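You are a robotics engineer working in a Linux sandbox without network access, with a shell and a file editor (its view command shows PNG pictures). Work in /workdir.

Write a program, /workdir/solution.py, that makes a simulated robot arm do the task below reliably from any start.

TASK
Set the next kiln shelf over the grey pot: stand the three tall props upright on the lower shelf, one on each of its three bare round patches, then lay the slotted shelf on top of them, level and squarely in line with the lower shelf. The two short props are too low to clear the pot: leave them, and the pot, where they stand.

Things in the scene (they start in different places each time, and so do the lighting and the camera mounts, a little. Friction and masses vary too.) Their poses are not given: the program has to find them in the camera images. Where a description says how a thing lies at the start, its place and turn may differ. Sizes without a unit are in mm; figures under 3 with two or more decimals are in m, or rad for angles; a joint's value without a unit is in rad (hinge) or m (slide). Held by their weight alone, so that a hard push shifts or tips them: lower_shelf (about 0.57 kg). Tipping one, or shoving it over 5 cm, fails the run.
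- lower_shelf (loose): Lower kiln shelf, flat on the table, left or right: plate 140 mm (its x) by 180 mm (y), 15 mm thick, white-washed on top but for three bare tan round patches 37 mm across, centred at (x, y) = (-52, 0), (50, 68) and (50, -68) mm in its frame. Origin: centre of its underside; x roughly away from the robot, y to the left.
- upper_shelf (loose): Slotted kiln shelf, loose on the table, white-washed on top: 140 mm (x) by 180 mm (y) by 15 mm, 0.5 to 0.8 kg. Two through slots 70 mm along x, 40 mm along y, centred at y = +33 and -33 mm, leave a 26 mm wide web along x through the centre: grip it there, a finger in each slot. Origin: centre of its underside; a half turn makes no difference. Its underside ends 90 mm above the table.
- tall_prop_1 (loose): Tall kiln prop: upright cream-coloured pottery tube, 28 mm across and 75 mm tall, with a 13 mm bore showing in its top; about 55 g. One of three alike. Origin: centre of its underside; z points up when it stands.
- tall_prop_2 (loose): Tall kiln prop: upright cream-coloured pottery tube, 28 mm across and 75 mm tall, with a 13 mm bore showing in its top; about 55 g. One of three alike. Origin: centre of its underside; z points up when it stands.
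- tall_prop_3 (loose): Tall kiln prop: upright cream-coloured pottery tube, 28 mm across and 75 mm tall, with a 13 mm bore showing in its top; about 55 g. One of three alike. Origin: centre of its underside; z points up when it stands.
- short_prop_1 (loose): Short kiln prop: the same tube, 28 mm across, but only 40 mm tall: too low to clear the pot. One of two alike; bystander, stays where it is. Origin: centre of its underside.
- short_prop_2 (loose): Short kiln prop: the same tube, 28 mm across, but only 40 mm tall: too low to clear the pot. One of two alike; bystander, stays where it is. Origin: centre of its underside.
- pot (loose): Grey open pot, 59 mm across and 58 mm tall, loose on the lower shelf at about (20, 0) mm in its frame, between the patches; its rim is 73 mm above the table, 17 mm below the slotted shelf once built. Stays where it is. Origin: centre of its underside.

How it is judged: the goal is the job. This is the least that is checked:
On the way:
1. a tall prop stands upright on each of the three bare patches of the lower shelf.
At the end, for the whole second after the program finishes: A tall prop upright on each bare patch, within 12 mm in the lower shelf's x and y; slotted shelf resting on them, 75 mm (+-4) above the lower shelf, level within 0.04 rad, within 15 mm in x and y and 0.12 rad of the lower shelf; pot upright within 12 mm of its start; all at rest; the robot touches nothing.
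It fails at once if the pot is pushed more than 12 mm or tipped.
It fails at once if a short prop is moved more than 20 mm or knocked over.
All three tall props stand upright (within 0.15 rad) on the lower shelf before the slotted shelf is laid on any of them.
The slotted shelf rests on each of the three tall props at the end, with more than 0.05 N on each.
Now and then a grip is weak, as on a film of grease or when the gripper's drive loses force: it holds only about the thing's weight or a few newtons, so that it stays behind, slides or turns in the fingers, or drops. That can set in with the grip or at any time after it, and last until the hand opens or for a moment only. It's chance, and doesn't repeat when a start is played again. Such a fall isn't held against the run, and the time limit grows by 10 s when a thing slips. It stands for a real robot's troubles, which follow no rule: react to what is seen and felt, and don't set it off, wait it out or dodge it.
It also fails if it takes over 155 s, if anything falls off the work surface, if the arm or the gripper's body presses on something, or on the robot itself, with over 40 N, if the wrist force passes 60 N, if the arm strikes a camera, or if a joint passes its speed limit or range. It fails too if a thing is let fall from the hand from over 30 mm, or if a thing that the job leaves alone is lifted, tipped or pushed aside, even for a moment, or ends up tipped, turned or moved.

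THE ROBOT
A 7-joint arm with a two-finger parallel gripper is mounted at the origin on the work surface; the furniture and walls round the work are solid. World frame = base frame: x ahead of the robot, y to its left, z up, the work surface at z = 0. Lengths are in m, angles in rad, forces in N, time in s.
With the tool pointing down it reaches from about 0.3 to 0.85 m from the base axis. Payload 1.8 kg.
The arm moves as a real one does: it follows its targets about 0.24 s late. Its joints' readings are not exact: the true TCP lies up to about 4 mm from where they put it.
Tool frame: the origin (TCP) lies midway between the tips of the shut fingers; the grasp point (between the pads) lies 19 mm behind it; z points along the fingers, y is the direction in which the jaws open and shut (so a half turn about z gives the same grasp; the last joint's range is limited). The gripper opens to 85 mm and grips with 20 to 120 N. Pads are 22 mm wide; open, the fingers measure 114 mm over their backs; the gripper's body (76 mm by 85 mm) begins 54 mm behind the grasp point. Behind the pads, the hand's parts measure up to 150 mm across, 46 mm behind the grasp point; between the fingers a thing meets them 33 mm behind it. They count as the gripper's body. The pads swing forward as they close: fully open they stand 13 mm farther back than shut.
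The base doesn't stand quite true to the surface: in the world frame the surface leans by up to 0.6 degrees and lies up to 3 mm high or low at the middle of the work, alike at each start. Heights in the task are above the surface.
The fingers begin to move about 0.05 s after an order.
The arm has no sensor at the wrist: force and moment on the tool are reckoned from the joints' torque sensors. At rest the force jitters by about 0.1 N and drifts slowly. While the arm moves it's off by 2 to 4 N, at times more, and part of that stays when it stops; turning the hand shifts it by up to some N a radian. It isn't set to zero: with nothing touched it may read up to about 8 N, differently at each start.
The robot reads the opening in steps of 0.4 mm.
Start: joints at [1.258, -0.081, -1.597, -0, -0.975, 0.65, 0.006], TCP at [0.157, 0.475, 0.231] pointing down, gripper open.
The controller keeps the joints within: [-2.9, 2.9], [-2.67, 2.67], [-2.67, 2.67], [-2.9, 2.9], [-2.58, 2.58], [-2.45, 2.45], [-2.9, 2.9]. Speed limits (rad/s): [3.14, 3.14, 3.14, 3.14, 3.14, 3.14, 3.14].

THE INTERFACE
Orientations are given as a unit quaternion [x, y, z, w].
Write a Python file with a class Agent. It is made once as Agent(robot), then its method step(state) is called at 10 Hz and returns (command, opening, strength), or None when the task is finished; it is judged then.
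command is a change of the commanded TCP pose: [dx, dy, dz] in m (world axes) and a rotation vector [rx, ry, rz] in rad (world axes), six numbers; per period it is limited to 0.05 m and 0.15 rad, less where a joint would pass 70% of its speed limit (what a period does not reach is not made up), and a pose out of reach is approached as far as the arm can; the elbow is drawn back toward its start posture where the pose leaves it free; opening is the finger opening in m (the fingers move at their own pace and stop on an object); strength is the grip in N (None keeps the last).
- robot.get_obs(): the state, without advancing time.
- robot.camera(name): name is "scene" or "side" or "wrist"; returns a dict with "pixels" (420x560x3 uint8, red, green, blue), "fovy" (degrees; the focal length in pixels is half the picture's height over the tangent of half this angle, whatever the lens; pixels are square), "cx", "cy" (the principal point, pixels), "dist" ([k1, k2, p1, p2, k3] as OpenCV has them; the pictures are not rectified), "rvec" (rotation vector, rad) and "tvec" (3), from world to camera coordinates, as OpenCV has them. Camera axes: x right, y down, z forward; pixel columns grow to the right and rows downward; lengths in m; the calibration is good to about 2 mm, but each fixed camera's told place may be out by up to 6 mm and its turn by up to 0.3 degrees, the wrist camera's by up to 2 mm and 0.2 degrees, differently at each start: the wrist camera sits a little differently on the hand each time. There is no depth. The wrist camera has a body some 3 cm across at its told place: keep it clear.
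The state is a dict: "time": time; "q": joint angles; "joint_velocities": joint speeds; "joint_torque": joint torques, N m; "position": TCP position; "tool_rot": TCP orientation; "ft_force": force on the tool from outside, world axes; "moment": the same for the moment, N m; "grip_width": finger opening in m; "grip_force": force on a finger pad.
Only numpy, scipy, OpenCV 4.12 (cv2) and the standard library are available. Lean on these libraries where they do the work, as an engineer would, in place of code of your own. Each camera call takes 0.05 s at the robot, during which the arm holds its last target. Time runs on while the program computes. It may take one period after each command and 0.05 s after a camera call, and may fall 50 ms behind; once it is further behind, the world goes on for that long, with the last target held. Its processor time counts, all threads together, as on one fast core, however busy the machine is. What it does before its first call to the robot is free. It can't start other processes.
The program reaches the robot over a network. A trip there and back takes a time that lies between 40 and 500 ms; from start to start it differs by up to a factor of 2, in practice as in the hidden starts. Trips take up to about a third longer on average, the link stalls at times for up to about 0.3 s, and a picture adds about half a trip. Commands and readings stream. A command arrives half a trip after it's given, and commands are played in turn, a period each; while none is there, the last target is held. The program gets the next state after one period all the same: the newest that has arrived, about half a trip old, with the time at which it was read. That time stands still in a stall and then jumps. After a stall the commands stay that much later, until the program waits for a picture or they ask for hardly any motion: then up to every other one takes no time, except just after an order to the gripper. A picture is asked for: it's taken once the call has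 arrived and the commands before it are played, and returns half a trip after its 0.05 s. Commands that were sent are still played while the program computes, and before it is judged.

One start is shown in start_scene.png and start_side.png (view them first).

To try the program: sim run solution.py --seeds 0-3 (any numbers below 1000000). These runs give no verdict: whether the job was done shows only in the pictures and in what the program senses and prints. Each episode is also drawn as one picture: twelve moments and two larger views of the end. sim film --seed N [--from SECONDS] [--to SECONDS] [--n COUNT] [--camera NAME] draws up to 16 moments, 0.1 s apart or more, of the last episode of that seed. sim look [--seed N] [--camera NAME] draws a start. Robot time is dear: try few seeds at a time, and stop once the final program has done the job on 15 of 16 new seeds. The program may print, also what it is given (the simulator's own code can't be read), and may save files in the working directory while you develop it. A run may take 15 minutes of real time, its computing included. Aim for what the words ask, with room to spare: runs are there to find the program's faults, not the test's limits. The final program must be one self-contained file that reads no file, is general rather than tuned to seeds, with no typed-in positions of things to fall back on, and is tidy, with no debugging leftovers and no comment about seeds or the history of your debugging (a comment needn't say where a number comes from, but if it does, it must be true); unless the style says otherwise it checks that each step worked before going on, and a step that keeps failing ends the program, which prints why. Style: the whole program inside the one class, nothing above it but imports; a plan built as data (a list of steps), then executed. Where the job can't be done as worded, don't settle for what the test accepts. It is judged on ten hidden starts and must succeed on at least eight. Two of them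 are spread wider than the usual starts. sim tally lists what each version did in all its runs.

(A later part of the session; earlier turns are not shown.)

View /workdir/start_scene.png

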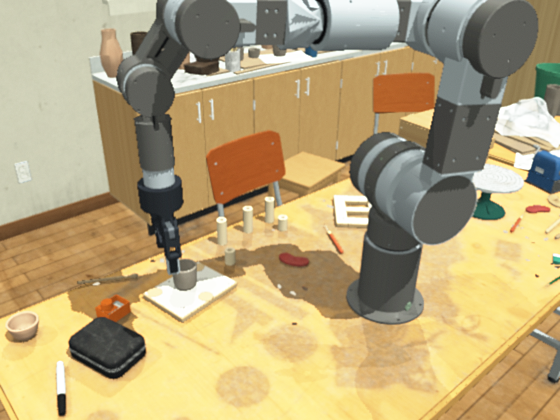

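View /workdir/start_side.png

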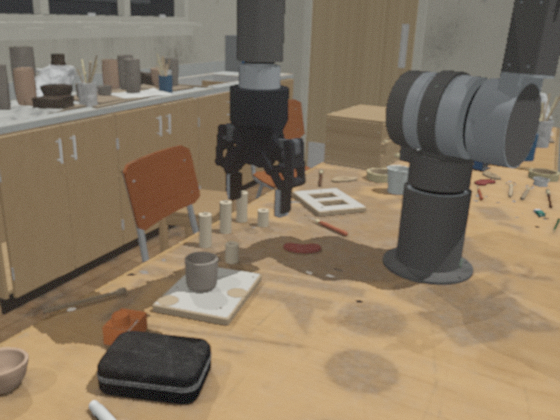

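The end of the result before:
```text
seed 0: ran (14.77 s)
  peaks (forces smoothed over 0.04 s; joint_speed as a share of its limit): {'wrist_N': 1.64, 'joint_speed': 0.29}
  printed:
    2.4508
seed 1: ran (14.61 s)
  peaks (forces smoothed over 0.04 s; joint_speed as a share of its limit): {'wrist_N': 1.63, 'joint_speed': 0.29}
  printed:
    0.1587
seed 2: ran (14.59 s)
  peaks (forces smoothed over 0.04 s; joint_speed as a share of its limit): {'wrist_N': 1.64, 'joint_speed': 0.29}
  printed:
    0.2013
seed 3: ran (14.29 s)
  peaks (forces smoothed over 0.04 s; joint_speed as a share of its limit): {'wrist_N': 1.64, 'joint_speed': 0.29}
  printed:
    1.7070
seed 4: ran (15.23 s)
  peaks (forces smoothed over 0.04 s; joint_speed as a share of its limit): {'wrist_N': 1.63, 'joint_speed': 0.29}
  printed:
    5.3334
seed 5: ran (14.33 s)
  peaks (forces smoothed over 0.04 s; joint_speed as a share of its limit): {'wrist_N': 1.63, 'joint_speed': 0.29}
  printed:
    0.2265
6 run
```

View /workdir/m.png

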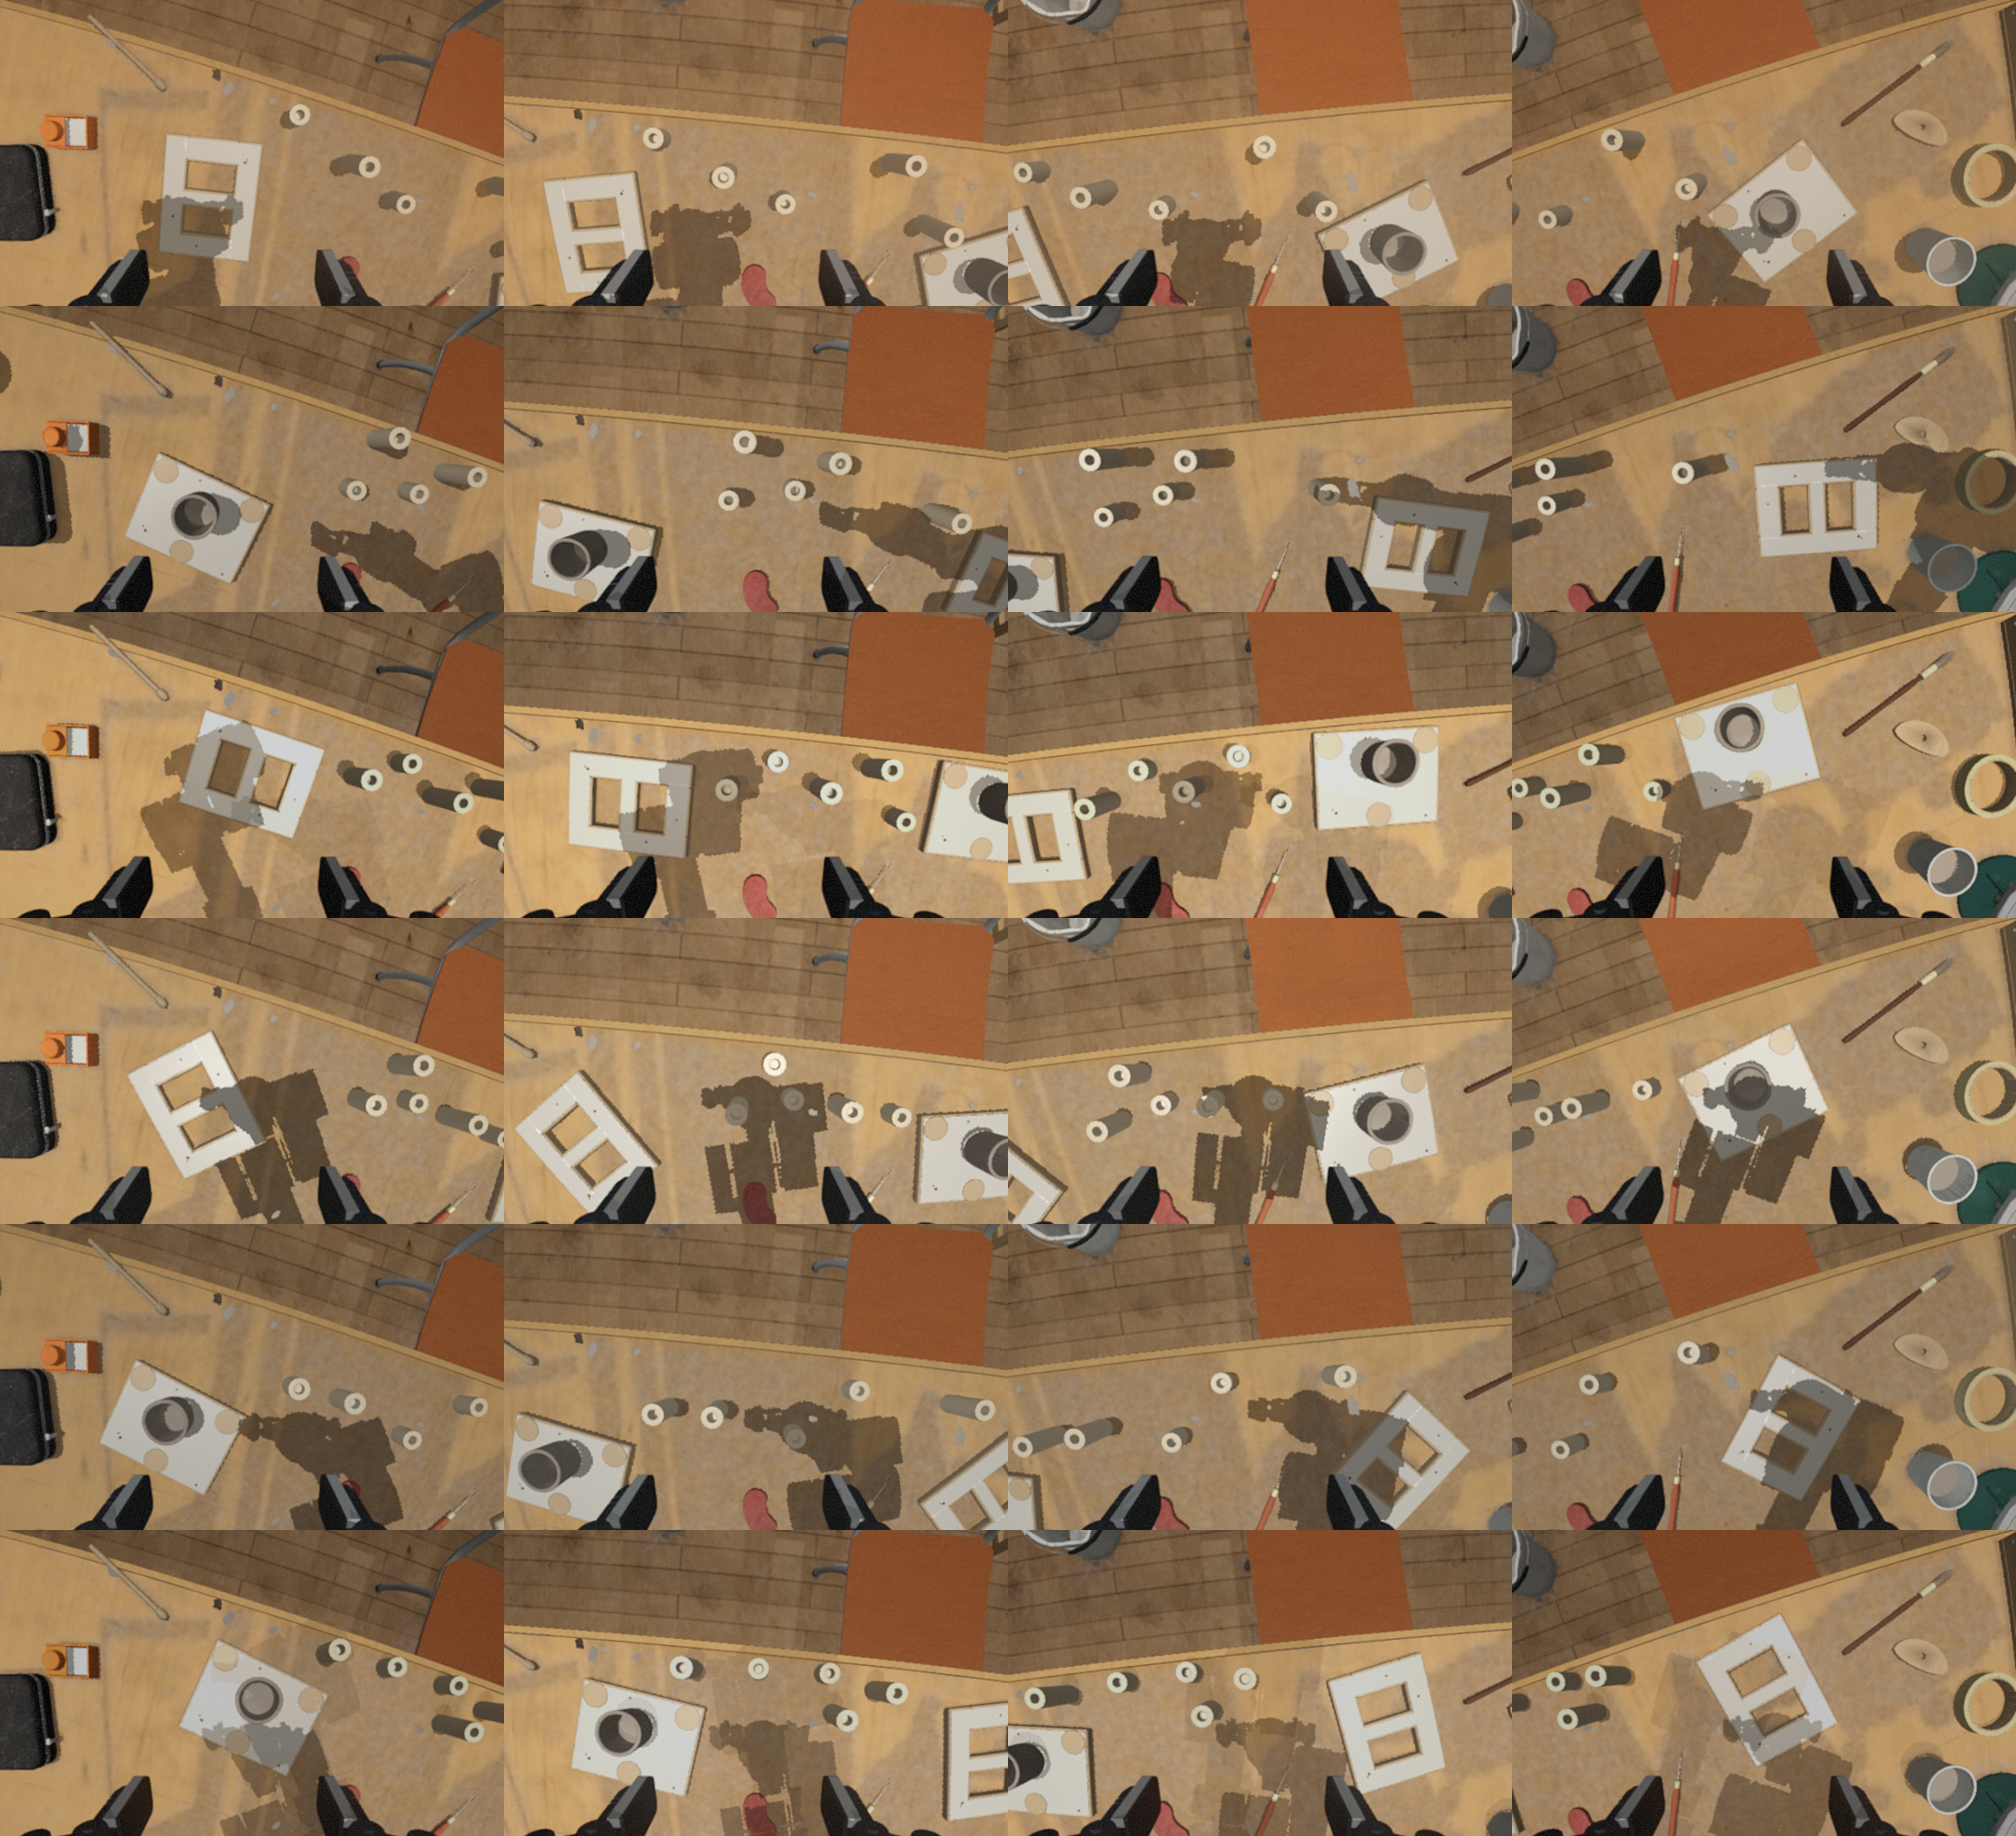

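```bash
cd /workdir; python3 -c "
import cv2,numpy as np,pickle,glob
rows=[]
F=sorted(glob.glob('data/s_*'))
for f,k in [(0,2),(2,2),(3,2),(4,1),(3,4)]:
  D=pickle.load(open(F[f],'rb'))
  p=D[k][0]['pixels'][:340]; L=np.log(cv2.GaussianBlur(p.astype(np.float32),(0,0),0.8)+2)
  a=L[...,0]-L[...,2]; b=L[...,0]-L[...,1]
  f=lambda x:cv2.applyColorMap(np.clip(x*255,0,255).astype(np.uint8),cv2.COLORMAP_TURBO)
  rows.append(np.hstack([p[...,::-1],f((a+.1)/1.0),f((b+.05)/.4)]))
cv2.imwrite('m.png',np.vstack(rows))"
```

View /workdir/m.png

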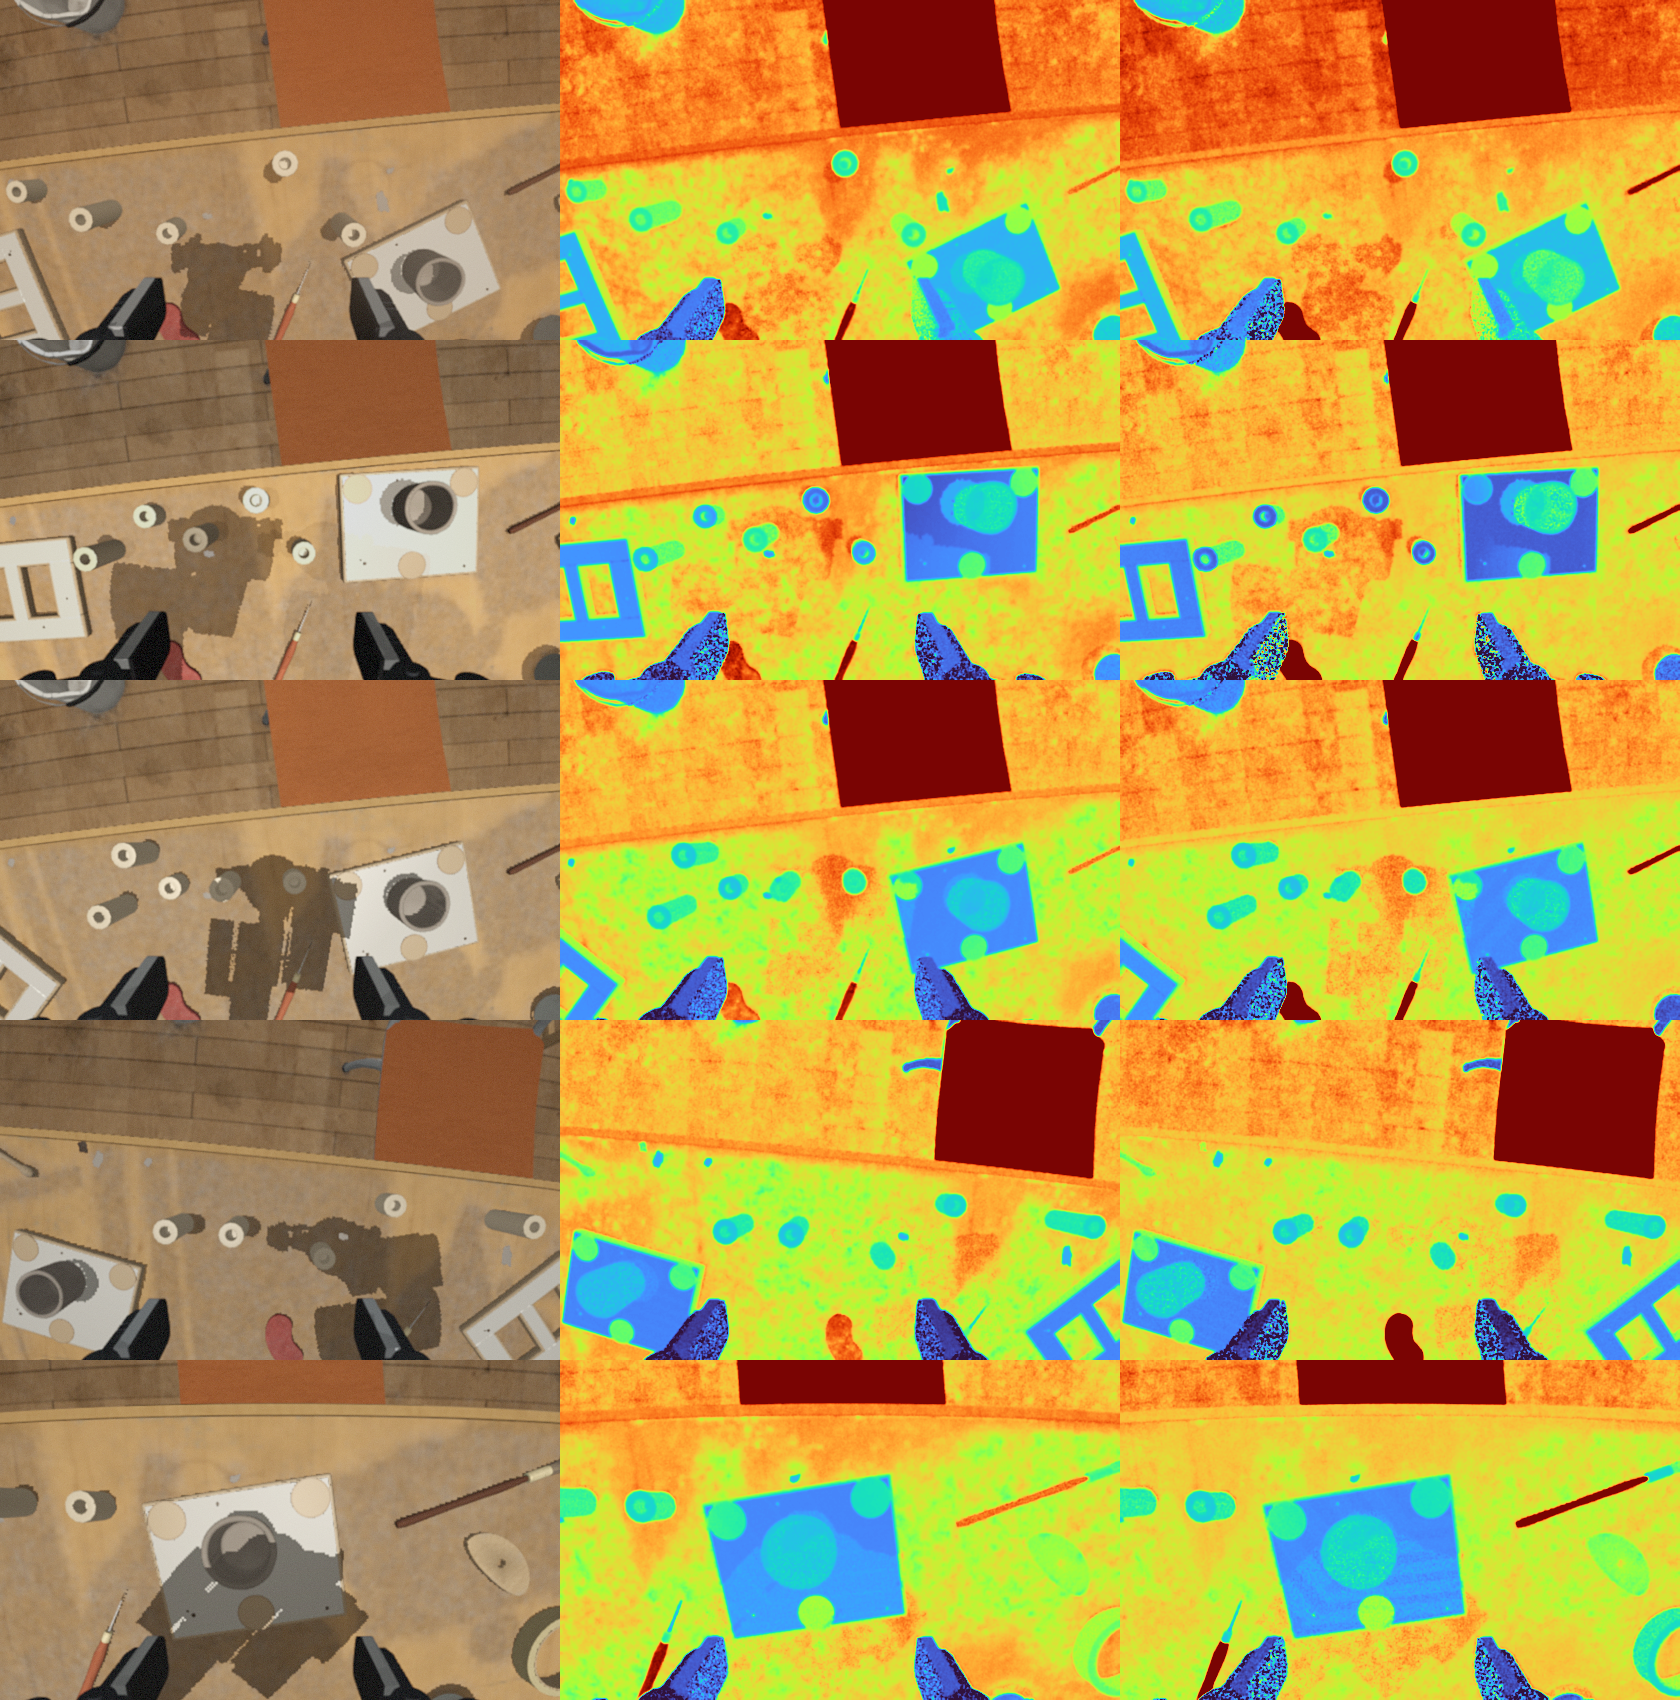

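```bash
cd /workdir; cat > dev/head.py <<'E'
import cv2
import numpy as np
from scipy import ndimage
from scipy.optimize import least_squares
from scipy.spatial.transform import Rotation


class Agent:
    """Stands three tall props on the lower kiln shelf and lays the slotted shelf on them."""

    # The things, in metres.
    PROP_R, BORE_R, TALL, SHORT = 0.014, 0.0065, 0.075, 0.040
    SHELF_HALF, SHELF_T = (0.070, 0.090), 0.015
    SLOT_HALF, SLOTS, WEB = (0.035, 0.020), ((0.0, 0.033), (0.0, -0.033)), 0.026
    PATCH_R, PATCHES = 0.0185, ((-0.052, 0.0), (0.050, 0.068), (0.050, -0.068))
    POT_R, POT_H, POT_AT = 0.0295, 0.058, (0.020, 0.0)
    # The part of the table that is searched: x from, x to, y from, y to.
    AREA = (0.20, 0.76, -0.56, 0.56)
E
cat > dev/vis.py <<'E'

    # ------------------------------------------------------------------ pictures

    def make_view(self, shot, state):
        """A wrist picture with its camera model, paleness image and the mask of what the hand leaves free."""
        rgb = cv2.GaussianBlur(shot["pixels"].astype(np.float32), (0, 0), 0.7)
        rot = cv2.Rodrigues(np.asarray(shot["rvec"], float))[0]
        view = {"rgb": rgb, "rot": rot, "eye": -rot.T @ np.asarray(shot["tvec"], float),
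                "focal": rgb.shape[0] / 2 / np.tan(np.radians(shot["fovy"]) / 2),
                "centre": np.array([shot["cx"], shot["cy"]]), "dist": shot["dist"],
                # Green over red tells pottery from the orange table, in light and in shadow alike.
                "pale": np.log((rgb[..., 1] + 2) / (rgb[..., 0] + 2))}
        tool, gap = Rotation.from_quat(state["tool_rot"]), state["grip_width"] / 2
        tip = -self.pad_setback(2 * gap)
        boxes = [((-0.038, 0.038), (-0.043, 0.043), (-0.095, -0.085))]
        for side in (-1, 1):
            boxes.append(((-0.012, 0.012), (side * gap, side * (gap + 0.015)), (-0.06, tip)))
            boxes.append(((-0.018, 0.018), (side * (gap + 0.004), side * (gap + 0.04)), (-0.09, tip - 0.036)))
        hand = np.zeros(rgb.shape[:2], np.uint8)
        for box in boxes:
            corners = tool.apply(np.stack(np.meshgrid(*box), -1).reshape(-1, 3)) + state["position"]
            cv2.fillConvexPoly(hand, cv2.convexHull(self.project(view, corners).astype(np.int32)), 1)
        view["free"] = 1.0 - cv2.dilate(hand, np.ones((11, 11), np.uint8)).astype(np.float32)
        return view

    @staticmethod
    def pad_setback(opening):
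        """How far the finger tips stand behind the TCP at this opening."""
        return 0.013 * (opening / 0.085) ** 2.5

    @staticmethod
    def project(view, points):
        """World points (any leading shape) to pixels."""
        local = (points - view["eye"]) @ view["rot"].T
        x, y = np.moveaxis(np.clip(local[..., :2] / np.maximum(local[..., 2:], 1e-3), -1.5, 1.5), -1, 0)
        k1, k2, p1, p2, k3 = view["dist"]
        r2 = x * x + y * y
        radial = 1 + r2 * (k1 + r2 * (k2 + r2 * k3))
        bent = [x * radial + 2 * p1 * x * y + p2 * (r2 + 2 * x * x),
                y * radial + 2 * p2 * x * y + p1 * (r2 + 2 * y * y)]
        return np.stack(bent, -1) * view["focal"] + view["centre"]

    def sample(self, view, channel, points):
        """A channel's values at a grid of world points, and which of them are in sight."""
        pixels = self.project(view, points).astype(np.float32)
        return (cv2.remap(view[channel], pixels, None, cv2.INTER_LINEAR, borderMode=cv2.BORDER_REPLICATE),
                cv2.remap(view["free"], pixels, None, cv2.INTER_LINEAR) > 0.99)

    @staticmethod
    def plane(area, height, cell):
        """A level grid of world points."""
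        x, y = np.meshgrid(np.arange(*area[:2], cell), np.arange(*area[2:], cell), indexing="ij")
        return np.stack([x, y, np.full_like(x, height)], -1)

    def mosaic(self, views, grid):
        """Mean paleness over the views on a grid, with the table at zero."""
        values, seen = map(np.array, zip(*(self.sample(view, "pale", grid) for view in views)))
        return ((values - np.median(values[seen])) * seen).sum(0) / np.maximum(seen.sum(0), 1)

    def match(self, image, grid, regions, yaws):
        """Best place and turn of a pattern; regions(x, y) gives its (weight, mask) pairs."""
        cell = grid[1, 0, 0] - grid[0, 0, 0]
        half = int(0.135 / cell)
        u, v = np.mgrid[-half:half + 1, -half:half + 1] * cell
        best = (-np.inf, None, None)
        for yaw in yaws:
            parts = regions(u * np.cos(yaw) + v * np.sin(yaw), v * np.cos(yaw) - u * np.sin(yaw))
            kernel = sum(weight * mask / mask.sum() for weight, mask in parts).astype(np.float32)
            score = cv2.filter2D(image.astype(np.float32), -1, kernel, borderType=cv2.BORDER_CONSTANT)
            if score.max() > best[0]:
                best = (score.max(), grid.reshape(-1, 3)[score.argmax()], yaw)
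        return best

    def fit_outline(self, views, channel, outline, guess, slack, reaches):
        """Moves a model's outline onto the edges in the views.

        outline(parameters) gives world points and their outward normals; slack says how far each
        parameter may stray from the guess. Returns the parameters and the share of the outline
        in sight that lies on an edge.
        """
        guess = np.asarray(guess, float)
        scaled, share = np.zeros(len(guess)), 0.0
        for reach in reaches:
            points, normals = outline(guess + scaled * slack)
            offsets, stride = np.linspace(-reach, reach, 41, retstep=True)
            edges, in_sight = [], 0
            for view in views:
                values, seen = self.sample(view, channel, points[:, None] + offsets[:, None] * normals[:, None])
                across = self.project(view, points + stride * normals) - self.project(view, points)
                length = np.linalg.norm(across, axis=1, keepdims=True) + 1e-9
                slope = ndimage.gaussian_filter1d(values, 2.0, axis=1, order=1, mode="nearest")
                if channel == "pale":
                    strength = -slope / length / 0.012
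                else:
                    strength = np.linalg.norm(slope, axis=2) / length / 3.0
                peak = strength.argmax(1)
                good = seen.all(1) & (strength.max(1) > 1) & (peak > 2) & (peak < 38)
                in_sight += seen.all(1).sum()
                found = self.project(view, points + offsets[peak, None] * normals)
                edges.append((view, good, found[good], (across / length)[good]))
            if sum(good.sum() for _, good, _, _ in edges) < 12:
                return guess, 0.0

            def misfit(trial):
                moved = outline(guess + trial * slack)[0]
                return np.concatenate([((self.project(view, moved[good]) - found) * across).sum(1)
                                       for view, good, found, across in edges] + [trial])

            result = least_squares(misfit, scaled, loss="cauchy", f_scale=0.7, max_nfev=15)
            scaled, share = result.x, (np.abs(result.fun[:-len(guess)]) < 1.2).sum() / in_sight
        return guess + scaled * slack, share

    @staticmethod
    def circle(centre, radius, count, sign=1):
        """Points and normals of a level circle."""
        angle = np.arange(count) * 2 * np.pi / count
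        normals = np.c_[np.cos(angle), np.sin(angle), np.zeros(count)]
        return np.r_[centre, 0.0] + radius * normals, sign * normals

    @staticmethod
    def rectangle(centre, half, sign=1):
        """Points and normals of a level rectangle."""
        points, normals = [], []
        for axis in (0, 1):
            along = np.arange(0.004 - half[1 - axis], half[1 - axis] - 0.003, 0.004)
            for side in (-1, 1):
                normal = side * np.eye(3)[axis]
                points.append(np.r_[centre, 0.0] + half[axis] * normal + np.outer(along, np.eye(3)[1 - axis]))
                normals.append(np.tile(sign * normal, (len(along), 1)))
        return np.vstack(points), np.vstack(normals)

    # ------------------------------------------------------------------ finding the things

    def fit_shelf(self, views, slotted, guess, lift=0.0, lean=0.0, reaches=(0.008, 0.004, 0.003)):
        """Refines a shelf's pose (centre of its top, yaw, pitch, roll) from the outline of its white wash."""
        parts = [self.rectangle((0, 0), self.SHELF_HALF)]
        if slotted:
            parts += [self.rectangle(slot, self.SLOT_HALF, -1) for slot in self.SLOTS]
        else:
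            parts += [self.circle(patch, self.PATCH_R, 28, -1) for patch in self.PATCHES]
        points, normals = map(np.vstack, zip(*parts))

        def outline(pose):
            turn = Rotation.from_euler("ZYX", pose[3:])
            return turn.apply(points) + pose[:3], turn.apply(normals)

        return self.fit_outline(views, "pale", outline, guess, np.array([0.02, 0.02, lift, 0.2, lean, lean]), reaches)

    def find_shelf(self, views, slotted, height, apart_from=None):
        """Searches the table for a shelf whose top is near this height."""
        def regions(x, y):
            outside = np.maximum(np.abs(x) - self.SHELF_HALF[0], np.abs(y) - self.SHELF_HALF[1])
            if slotted:
                holes = (np.abs(x) < self.SLOT_HALF[0]) & (np.abs(np.abs(y) - self.SLOTS[0][1]) < self.SLOT_HALF[1])
            else:
                holes = np.any([np.hypot(x - px, y - py) < self.PATCH_R for px, py in self.PATCHES], 0)
            return (1.0, (outside < 0) & ~holes), (-0.5, holes), (-0.5, (outside > 0) & (outside < 0.012))

        grid = self.plane(self.AREA, height, 0.004)
        image = self.mosaic(views, grid)
        if apart_from is not None:
            image[self.shelf_distance(apart_from, grid) < 0.004] = 0.0
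        _, place, yaw = self.match(image, grid, regions, np.radians(np.arange(-180, 0 if slotted else 180, 5)))
        return self.fit_shelf(views, slotted, np.r_[place, yaw, 0, 0], lift=0.01)

    def shelf_distance(self, pose, points):
        """Level distance of points from a shelf's edge; negative inside."""
        cos, sin = np.cos(pose[3]), np.sin(pose[3])
        beyond = np.abs((np.asarray(points)[..., :2] - pose[:2]) @ [[cos, -sin], [sin, cos]]) - self.SHELF_HALF
        return np.linalg.norm(np.maximum(beyond, 0), axis=-1) + np.minimum(beyond.max(-1), 0)

    def fit_top(self, views, guess, lift=0.0, reaches=(0.004, 0.0025)):
        """Refines the centre of an upright prop's top from its rim and bore."""
        points, normals = map(np.vstack, zip(self.circle((0, 0), self.PROP_R, 36), self.circle((0, 0), self.BORE_R, 18)))
        return self.fit_outline(views, "rgb", lambda top: (points + top, normals), guess,
                                np.array([0.01, 0.01, lift]), reaches)

    def find_tops(self, views, area, height):
        """(score, centre) of the ring-shaped prop tops seen at this height, best first."""
        cell = 0.0015
        grid = self.plane(area, height, cell)
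        u, v = np.mgrid[-13:14, -13:14] * cell
        rings = [np.exp(-0.5 * ((np.hypot(u, v) - radius) / 0.001) ** 2) for radius in (self.PROP_R, self.BORE_R)]
        weight = 0.6 * rings[0] / rings[0].sum() + 0.4 * rings[1] / rings[1].sum()
        doubled = 2 * np.arctan2(v, u)
        total, count = 0.0, 0.0
        for view in views:
            # Edge directions are doubled, so that it doesn't matter which side of an edge is brighter.
            rgb, seen = self.sample(view, "rgb", grid)
            du, dv = np.gradient(np.log(rgb + 10), axis=(0, 1))
            power = (du * du + dv * dv).sum(-1) + 0.04 ** 2
            score = (cv2.filter2D((du * du - dv * dv).sum(-1) / power, -1, weight * np.cos(doubled))
                     + cv2.filter2D(2 * (du * dv).sum(-1) / power, -1, weight * np.sin(doubled)))
            seen = ndimage.minimum_filter(seen, 9)
            total, count = total + score * seen, count + seen
        score = total / np.maximum(count, min(len(views), 2))
        peaks = (score == ndimage.maximum_filter(score, 15)) & (score > 0.3)
        return sorted(zip(score[peaks], grid[peaks]), key=lambda peak: -peak[0])
E
cat > dev/t1.py <<'E'
import pickle,glob,time
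exec(open('dev/head.py').read()+open('dev/vis.py').read())
np.set_printoptions(precision=4,suppress=True,linewidth=200)
cv2.setNumThreads(1)
A=Agent(); rows=[]
for f in sorted(glob.glob('data/s_*')):
    D=pickle.load(open(f,'rb')); t=time.process_time()
    V=[A.make_view(c,s) for c,s in D]
    up,s=A.find_shelf(V[:4],True,0.015); lo,s2=A.find_shelf(V[:4],False,0.015,up)
    print(f,'\n up',up,s,'\n lo',lo,s2,time.process_time()-t)
    for p,sl in((up,1),(lo,0)):
        v=[V[6] if p[1]>0 else V[4]]
        for kw in ({},dict(lift=.01),dict(lift=.01,lean=.1)):
            q,s=A.fit_shelf(v,sl,p,**kw); print('   close',q-p,round(s,2))
    t=time.process_time()
    for h in (.075,.04):
        for sc,p in A.find_tops(V[:4],A.AREA,h+(up[2]+lo[2])/2-.015):
            q,s=A.fit_top(V[:4],p,.01); print('  ',h,round(sc,2),q,round(s,2))
    print(time.process_time()-t)
v=V[0]; cv2.imwrite('m.png',(v['rgb']+(1-v['free'][...,None])*[0,60,0])[...,::-1])
E
python3 dev/t1.py
```

View /workdir/m.png

```text
data/s_0.1587.pkl 
 up [ 0.3218  0.3054  0.0119 -1.3865  0.      0.    ] 0.5470085470085471 
 lo [ 0.7113 -0.2496  0.      2.8026  0.      0.    ] 0.2421875 0.49327601600000004
   close [-0.0036 -0.0003  0.      0.0056  0.      0.    ] 0.41
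   close [-0.0003 -0.0001 -0.0083  0.0026  0.      0.    ] 0.74
   close [-0.0034 -0.      0.004   0.0114 -0.149  -0.0299] 0.65
   close [0. 0. 0. 0. 0. 0.] 0.0
   close [0. 0. 0. 0. 0. 0.] 0.0
   close [0. 0. 0. 0. 0. 0.] 0.0
   0.075 0.44 [ 0.3842 -0.1807  0.0633] 0.59
   0.075 0.42 [0.4334 0.1255 0.0703] 0.6
   0.075 0.42 [ 0.472  -0.1103  0.0605] 0.64
   0.075 0.35 [0.4729 0.2048 0.06  ] 0.54
   0.075 0.34 [0.4697 0.222  0.0617] 0.45
   0.04 0.42 [0.4718 0.2242 0.0262] 0.69
   0.04 0.34 [ 0.4715 -0.1116  0.0325] 0.51
   0.04 0.33 [0.4025 0.0495 0.0305] 0.56
   0.04 0.32 [0.428  0.1491 0.0341] 0.42
   0.04 0.31 [0.4026 0.0297 0.0293] 0.49
   0.04 0.31 [0.4369 0.1006 0.0306] 0.46
0.8933347550000001
data/s_0.2013.pkl 
 up [ 0.3048 -0.3348  0.0152 -0.2322  0.      0.    ] 0.5650406504065041 
 lo [ 0.2948  0.3157  0.0128 -0.1391  0.      0.    ] 0.6716417910447762 0.4434066910000003
   close [0.     0.0002 0.     0.0079 0.     0.    ] 0.58
   close [-0.0024 -0.0032 -0.0133  0.0068  0.      0.    ] 0.65
   close [-0.002  -0.0036 -0.0059  0.0042  0.0711  0.0603] 0.62
   close [-0.0003 -0.0003  0.     -0.0028  0.      0.    ] 0.54
   close [-0.0003 -0.0003 -0.0004 -0.0036  0.      0.    ] 0.54
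   close [-0.0029  0.0006 -0.0093 -0.0126 -0.1863  0.0124] 0.6
   0.075 0.83 [0.486  0.0997 0.0769] 0.96
   0.075 0.75 [ 0.4724 -0.016   0.0774] 0.99
   0.075 0.72 [ 0.4148 -0.1827  0.0774] 0.98
   0.04 0.82 [0.4082 0.1148 0.0424] 1.0
   0.04 0.75 [0.43   0.0285 0.0428] 0.99
   0.04 0.36 [ 0.4148 -0.1723  0.0411] 0.59
   0.04 0.36 [0.4862 0.1017 0.0383] 0.56
   0.04 0.34 [0.4864 0.1208 0.0406] 0.57
   0.04 0.31 [ 0.4715 -0.0077  0.0418] 0.58
   0.04 0.31 [ 0.471  -0.0277  0.0395] 0.49
0.7729122040000003
data/s_0.2265.pkl 
 up [ 0.389   0.2606  0.0089 -3.1604  0.      0.    ] 0.6861198738170347 
 lo [ 0.4509 -0.2529  0.0118  0.4098  0.      0.    ] 0.13302034428794993 0.5062252810000003
   close [-0.0015 -0.0007  0.      0.0017  0.      0.    ] 0.56
   close [-0.001  -0.0011 -0.0047  0.0037  0.      0.    ] 0.74
   close [-0.0013 -0.0009 -0.0039  0.0047  0.0287  0.0022] 0.73
   close [-0.0003  0.0002  0.     -0.0371  0.      0.    ] 0.14
   close [-0.      0.0044 -0.009  -0.0333  0.      0.    ] 0.12
   close [-0.0002  0.0029 -0.0079 -0.0636  0.0214 -0.025 ] 0.12
   0.075 0.66 [ 0.4785 -0.0793  0.0753] 0.98
   0.075 0.63 [0.4342 0.117  0.0757] 0.94
   0.075 0.52 [ 0.4434 -0.0136  0.0707] 0.55
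   0.04 0.59 [ 0.411  -0.1278  0.0414] 0.98
   0.04 0.53 [0.4734 0.0561 0.0412] 0.97
   0.04 0.36 [ 0.4784 -0.0977  0.0388] 0.46
   0.04 0.35 [0.4363 0.1008 0.0383] 0.57
   0.04 0.32 [ 0.459  -0.269   0.0342] 0.36
   0.04 0.32 [ 0.4786 -0.0772  0.0363] 0.56
   0.04 0.31 [0.4302 0.1206 0.0387] 0.51
0.8004179249999996
data/s_1.7070.pkl 
 up [ 0.3284  0.3253  0.0127 -0.8208  0.      0.    ] 0.6004273504273504 
 lo [ 0.3707 -0.2592  0.0109  0.1538  0.      0.    ] 0.6341463414634146 0.4207896370000004
   close [ 0.0004 -0.0001  0.      0.0062  0.      0.    ] 0.56
   close [ 0.0005  0.0002 -0.0047  0.0077  0.      0.    ] 0.77
   close [ 0.0004  0.0002 -0.0041  0.0058 -0.0243  0.0019] 0.78
   close [ 0.0003  0.0016  0.     -0.0043  0.      0.    ] 0.45
   close [ 0.0001  0.0021 -0.0058 -0.001   0.      0.    ] 0.64
   close [-0.0001  0.0027 -0.0047  0.002  -0.0174 -0.0134] 0.62
   0.075 0.6 [0.4777 0.0638 0.0776] 0.96
   0.075 0.5 [0.4115 0.1076 0.0712] 0.54
   0.075 0.45 [ 0.4303 -0.0411  0.0729] 0.5
   0.04 0.57 [ 0.4248 -0.1179  0.0434] 0.93
   0.04 0.53 [0.4331 0.0355 0.0379] 0.53
   0.04 0.33 [0.4774 0.0622 0.0434] 0.51
   0.04 0.32 [0.4764 0.0809 0.0426] 0.42
0.6642530289999993
data/s_2.4508.pkl 
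 up [ 0.311  -0.2982  0.0112 -2.3605  0.      0.    ] 0.504835589941973 
 lo [ 0.2976  0.3537  0.0144 -0.1853  0.      0.    ] 0.6791979949874687 0.385938307
   close [ 0.0002 -0.0014  0.      0.0045  0.      0.    ] 0.55
   close [-0.0034  0.0017 -0.0091  0.0001  0.      0.    ] 0.57
   close [-0.0025 -0.0002 -0.0151 -0.0022 -0.0466 -0.1717] 0.8
   close [-0.0047  0.0001  0.     -0.0005  0.      0.    ] 0.55
   close [-0.0055  0.0008 -0.0033  0.0014  0.      0.    ] 0.57
   close [-0.0059  0.0031 -0.0073  0.002  -0.0148 -0.0192] 0.61
   0.075 0.65 [0.4102 0.2049 0.0787] 0.94
   0.075 0.65 [ 0.4567 -0.2049  0.077 ] 0.94
   0.075 0.63 [0.4141 0.1328 0.0784] 0.98
   0.04 0.57 [ 0.462  -0.053   0.0434] 0.98
   0.04 0.52 [0.3894 0.0234 0.0436] 0.95
   0.04 0.35 [0.4111 0.1978 0.0403] 0.44
   0.04 0.34 [0.4151 0.1164 0.0362] 0.4
   0.04 0.33 [ 0.4542 -0.2165  0.0395] 0.55
   0.04 0.31 [ 0.4596 -0.197   0.0437] 0.56
0.7897353629999992
data/s_5.3334.pkl 
 up [ 0.3842 -0.285   0.0074 -1.3611  0.      0.    ] 0.7019969278033794 
 lo [ 0.3669  0.25    0.0094 -0.1502  0.      0.    ] 0.5862708719851577 0.3932380060000007
   close [-0.0002  0.0035  0.     -0.0023  0.      0.    ] 0.58
   close [ 0.      0.0019 -0.0031 -0.0017  0.      0.    ] 0.72
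   close [ 0.0002  0.0024 -0.0044  0.0052 -0.0128 -0.0304] 0.78
   close [ 0.0011 -0.0012  0.      0.0015  0.      0.    ] 0.47
   close [-0.0017 -0.0021 -0.0081  0.0013  0.      0.    ] 0.6
   close [-0.0018 -0.0019 -0.0075  0.003  -0.0381 -0.0062] 0.59
   0.075 0.58 [ 0.4725 -0.0864  0.0749] 0.9
   0.075 0.57 [0.4768 0.1747 0.0753] 0.93
   0.075 0.46 [ 0.4343 -0.0344  0.0708] 0.49
   0.075 0.35 [0.3944 0.2376 0.0678] 0.47
   0.075 0.32 [0.3908 0.2654 0.0627] 0.39
   0.04 0.59 [0.4851 0.0833 0.0404] 0.91
   0.04 0.53 [ 0.4885 -0.0059  0.0344] 0.58
   0.04 0.34 [0.4757 0.2074 0.0342] 0.56
   0.04 0.33 [0.4757 0.1824 0.0405] 0.58
   0.04 0.31 [ 0.4724 -0.0839  0.0322] 0.49
0.8010791319999999
[ WARN:0@8.744] global loadsave.cpp:1063 imwrite_ Unsupported depth image for selected encoder is fallbacked to CV_8U.
```

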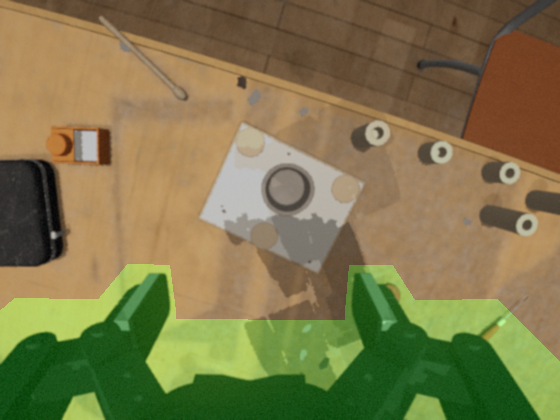

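```bash
cd /workdir; sed -i 's/(-0.095, -0.085))\]/(-0.11, -0.099))]/' dev/vis.py; cat > dev/t2.py <<'E'
import pickle,glob,time
exec(open('dev/head.py').read()+open('dev/vis.py').read())
np.set_printoptions(precision=4,suppress=True,linewidth=200)
A=Agent(); rows=[]
for f in ['data/s_0.1587.pkl','data/s_1.7070.pkl']:
    D=pickle.load(open(f,'rb'))
    V=[A.make_view(c,s) for c,s in D]
    for v,(c,s) in zip(V,D):
        print(v['eye'],np.abs(s['joint_velocities']).max())
        for sc,p in sorted(A.find_tops([v],A.AREA,.075),key=lambda a:a[1][1]):
            if sc>.5: print('    ',round(sc,2),*A.fit_top([v],p))
    up,s=A.find_shelf(V[:4],True,0.015); lo,s2=A.find_shelf(V[:4],False,0.015,up)
for p,ks in ((up,(0,1,6)),(lo,(2,3,4))):
    r=[]
    for k in ks:
        g=A.plane((-.11,.11,-.12,.12),0,.0004); G=Rotation.from_euler('z',p[3]).apply(g.reshape(-1,3)).reshape(g.shape)+np.r_[p[:2],.015]
        im=A.sample(V[k],'rgb',G)[0].astype(np.uint8)
        P=[A.rectangle((0,0),A.SHELF_HALF)[0]]+([A.rectangle(s,A.SLOT_HALF)[0] for s in A.SLOTS] if p is up else [A.circle(s,A.PATCH_R,28)[0] for s in A.PATCHES])
        for q in np.vstack(P): cv2.circle(im,(int((q[1]+.12)/.0004),int((q[0]+.11)/.0004)),1,(255,0,0),-1)
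        r.append(im[...,::-1])
    rows.append(np.hstack(r))
cv2.imwrite('m.png',np.vstack(rows))
E
python3 dev/t2.py
```

View /workdir/m.png

```text
[0.4204 0.272  0.4374] 0.001221267594162607
     0.78 [0.4038 0.0576 0.075 ] 0.5555555555555556
     0.91 [0.4349 0.1197 0.075 ] 0.9814814814814815
     0.64 [0.4675 0.2239 0.075 ] 0.5185185185185185
     0.5 [0.3612 0.5091 0.075 ] 0.5925925925925926
[0.481  0.0899 0.4279] 0.006436348954265217
     0.82 [ 0.3869 -0.18    0.075 ] 0.9444444444444444
     0.9 [ 0.4723 -0.1113  0.075 ] 1.0
     0.66 [0.4101 0.0436 0.075 ] 0.5185185185185185
     0.81 [0.4345 0.1212 0.075 ] 0.9259259259259259
     0.66 [0.473  0.2066 0.075 ] 0.5185185185185185
[ 0.4802 -0.1018  0.4271] 0.0031841359016877985
     0.76 [ 0.3871 -0.1781  0.075 ] 0.9444444444444444
     0.78 [ 0.4723 -0.1098  0.075 ] 0.9259259259259259
     0.62 [0.4094 0.026  0.075 ] 0.5370370370370371
     0.92 [0.434  0.1227 0.075 ] 1.0
     0.81 [0.4733 0.1929 0.075 ] 0.6296296296296297
[ 0.4165 -0.2833  0.4373] 0.0035019664463288207
     0.76 [ 0.3876 -0.177   0.075 ] 0.9259259259259259
     0.85 [ 0.4727 -0.1087  0.075 ] 0.9444444444444444
     0.83 [0.4028 0.013  0.075 ] 0.6481481481481481
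[ 0.429  -0.2865  0.3252] 0.005819007241031668
     0.78 [ 0.3873 -0.1764  0.075 ] 0.9444444444444444
     0.9 [ 0.4726 -0.1082  0.075 ] 1.0
[ 0.5086 -0.0068  0.3239] 0.0038818075607747046
     0.73 [ 0.3868 -0.179   0.075 ] 1.0
     0.82 [ 0.4723 -0.1106  0.075 ] 0.9629629629629629
     0.53 [0.4168 0.0319 0.075 ] 0.46296296296296297
     0.86 [0.434 0.122 0.075] 0.9444444444444444
     0.57 [0.4784 0.194  0.075 ] 0.3888888888888889
[0.429  0.2731 0.3241] 0.004732758541446721
     0.61 [0.4076 0.063  0.075 ] 0.46938775510204084
     0.91 [0.4356 0.1193 0.075 ] 1.0
[0.4204 0.272  0.4374] 0.002973331413186805
     0.9 [ 0.4304 -0.0398  0.075 ] 1.0
     0.8 [0.4315 0.051  0.075 ] 0.5
     0.89 [0.4785 0.0623 0.075 ] 0.9629629629629629
     0.8 [0.4134 0.1021 0.075 ] 0.9259259259259259
     0.51 [0.3626 0.5088 0.075 ] 0.5740740740740741
[0.481  0.09   0.4279] 0.006142348572928035
     0.78 [ 0.4297 -0.1016  0.075 ] 0.46296296296296297
     0.77 [ 0.4297 -0.0379  0.075 ] 0.9629629629629629
     0.61 [0.4385 0.0378 0.075 ] 0.5740740740740741
     0.78 [0.4776 0.0637 0.075 ] 0.8703703703703703
     0.56 [0.4126 0.1036 0.075 ] 0.8518518518518519
[ 0.4802 -0.1018  0.4271] 0.00552690425544439
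     0.68 [ 0.4311 -0.116   0.075 ] 0.5925925925925926
     0.53 [ 0.4296 -0.0363  0.075 ] 0.7592592592592593
     0.66 [0.4366 0.0185 0.075 ] 0.6481481481481481
     0.82 [0.4773 0.065  0.075 ] 0.9259259259259259
     0.91 [0.4121 0.1055 0.075 ] 1.0
[ 0.4165 -0.2833  0.4373] 0.005262701096505425
     0.72 [ 0.4234 -0.1324  0.075 ] 0.5555555555555556
     0.91 [ 0.4298 -0.0344  0.075 ] 1.0
     0.81 [0.4305 0.0061 0.075 ] 0.6111111111111112
[ 0.429  -0.2865  0.3252] 0.003886921966985035
     0.6 [ 0.4238 -0.1349  0.075 ] 0.3333333333333333
[ 0.5086 -0.0068  0.3239] 0.004696014991751778
     0.52 [ 0.4358 -0.1035  0.075 ] 0.46296296296296297
     0.58 [ 0.4295 -0.0371  0.075 ] 0.7777777777777778
     0.78 [0.4775 0.0641 0.075 ] 0.9629629629629629
[0.429  0.2731 0.3241] 0.002547939868586646
     0.88 [0.4137 0.1011 0.075 ] 1.0
```

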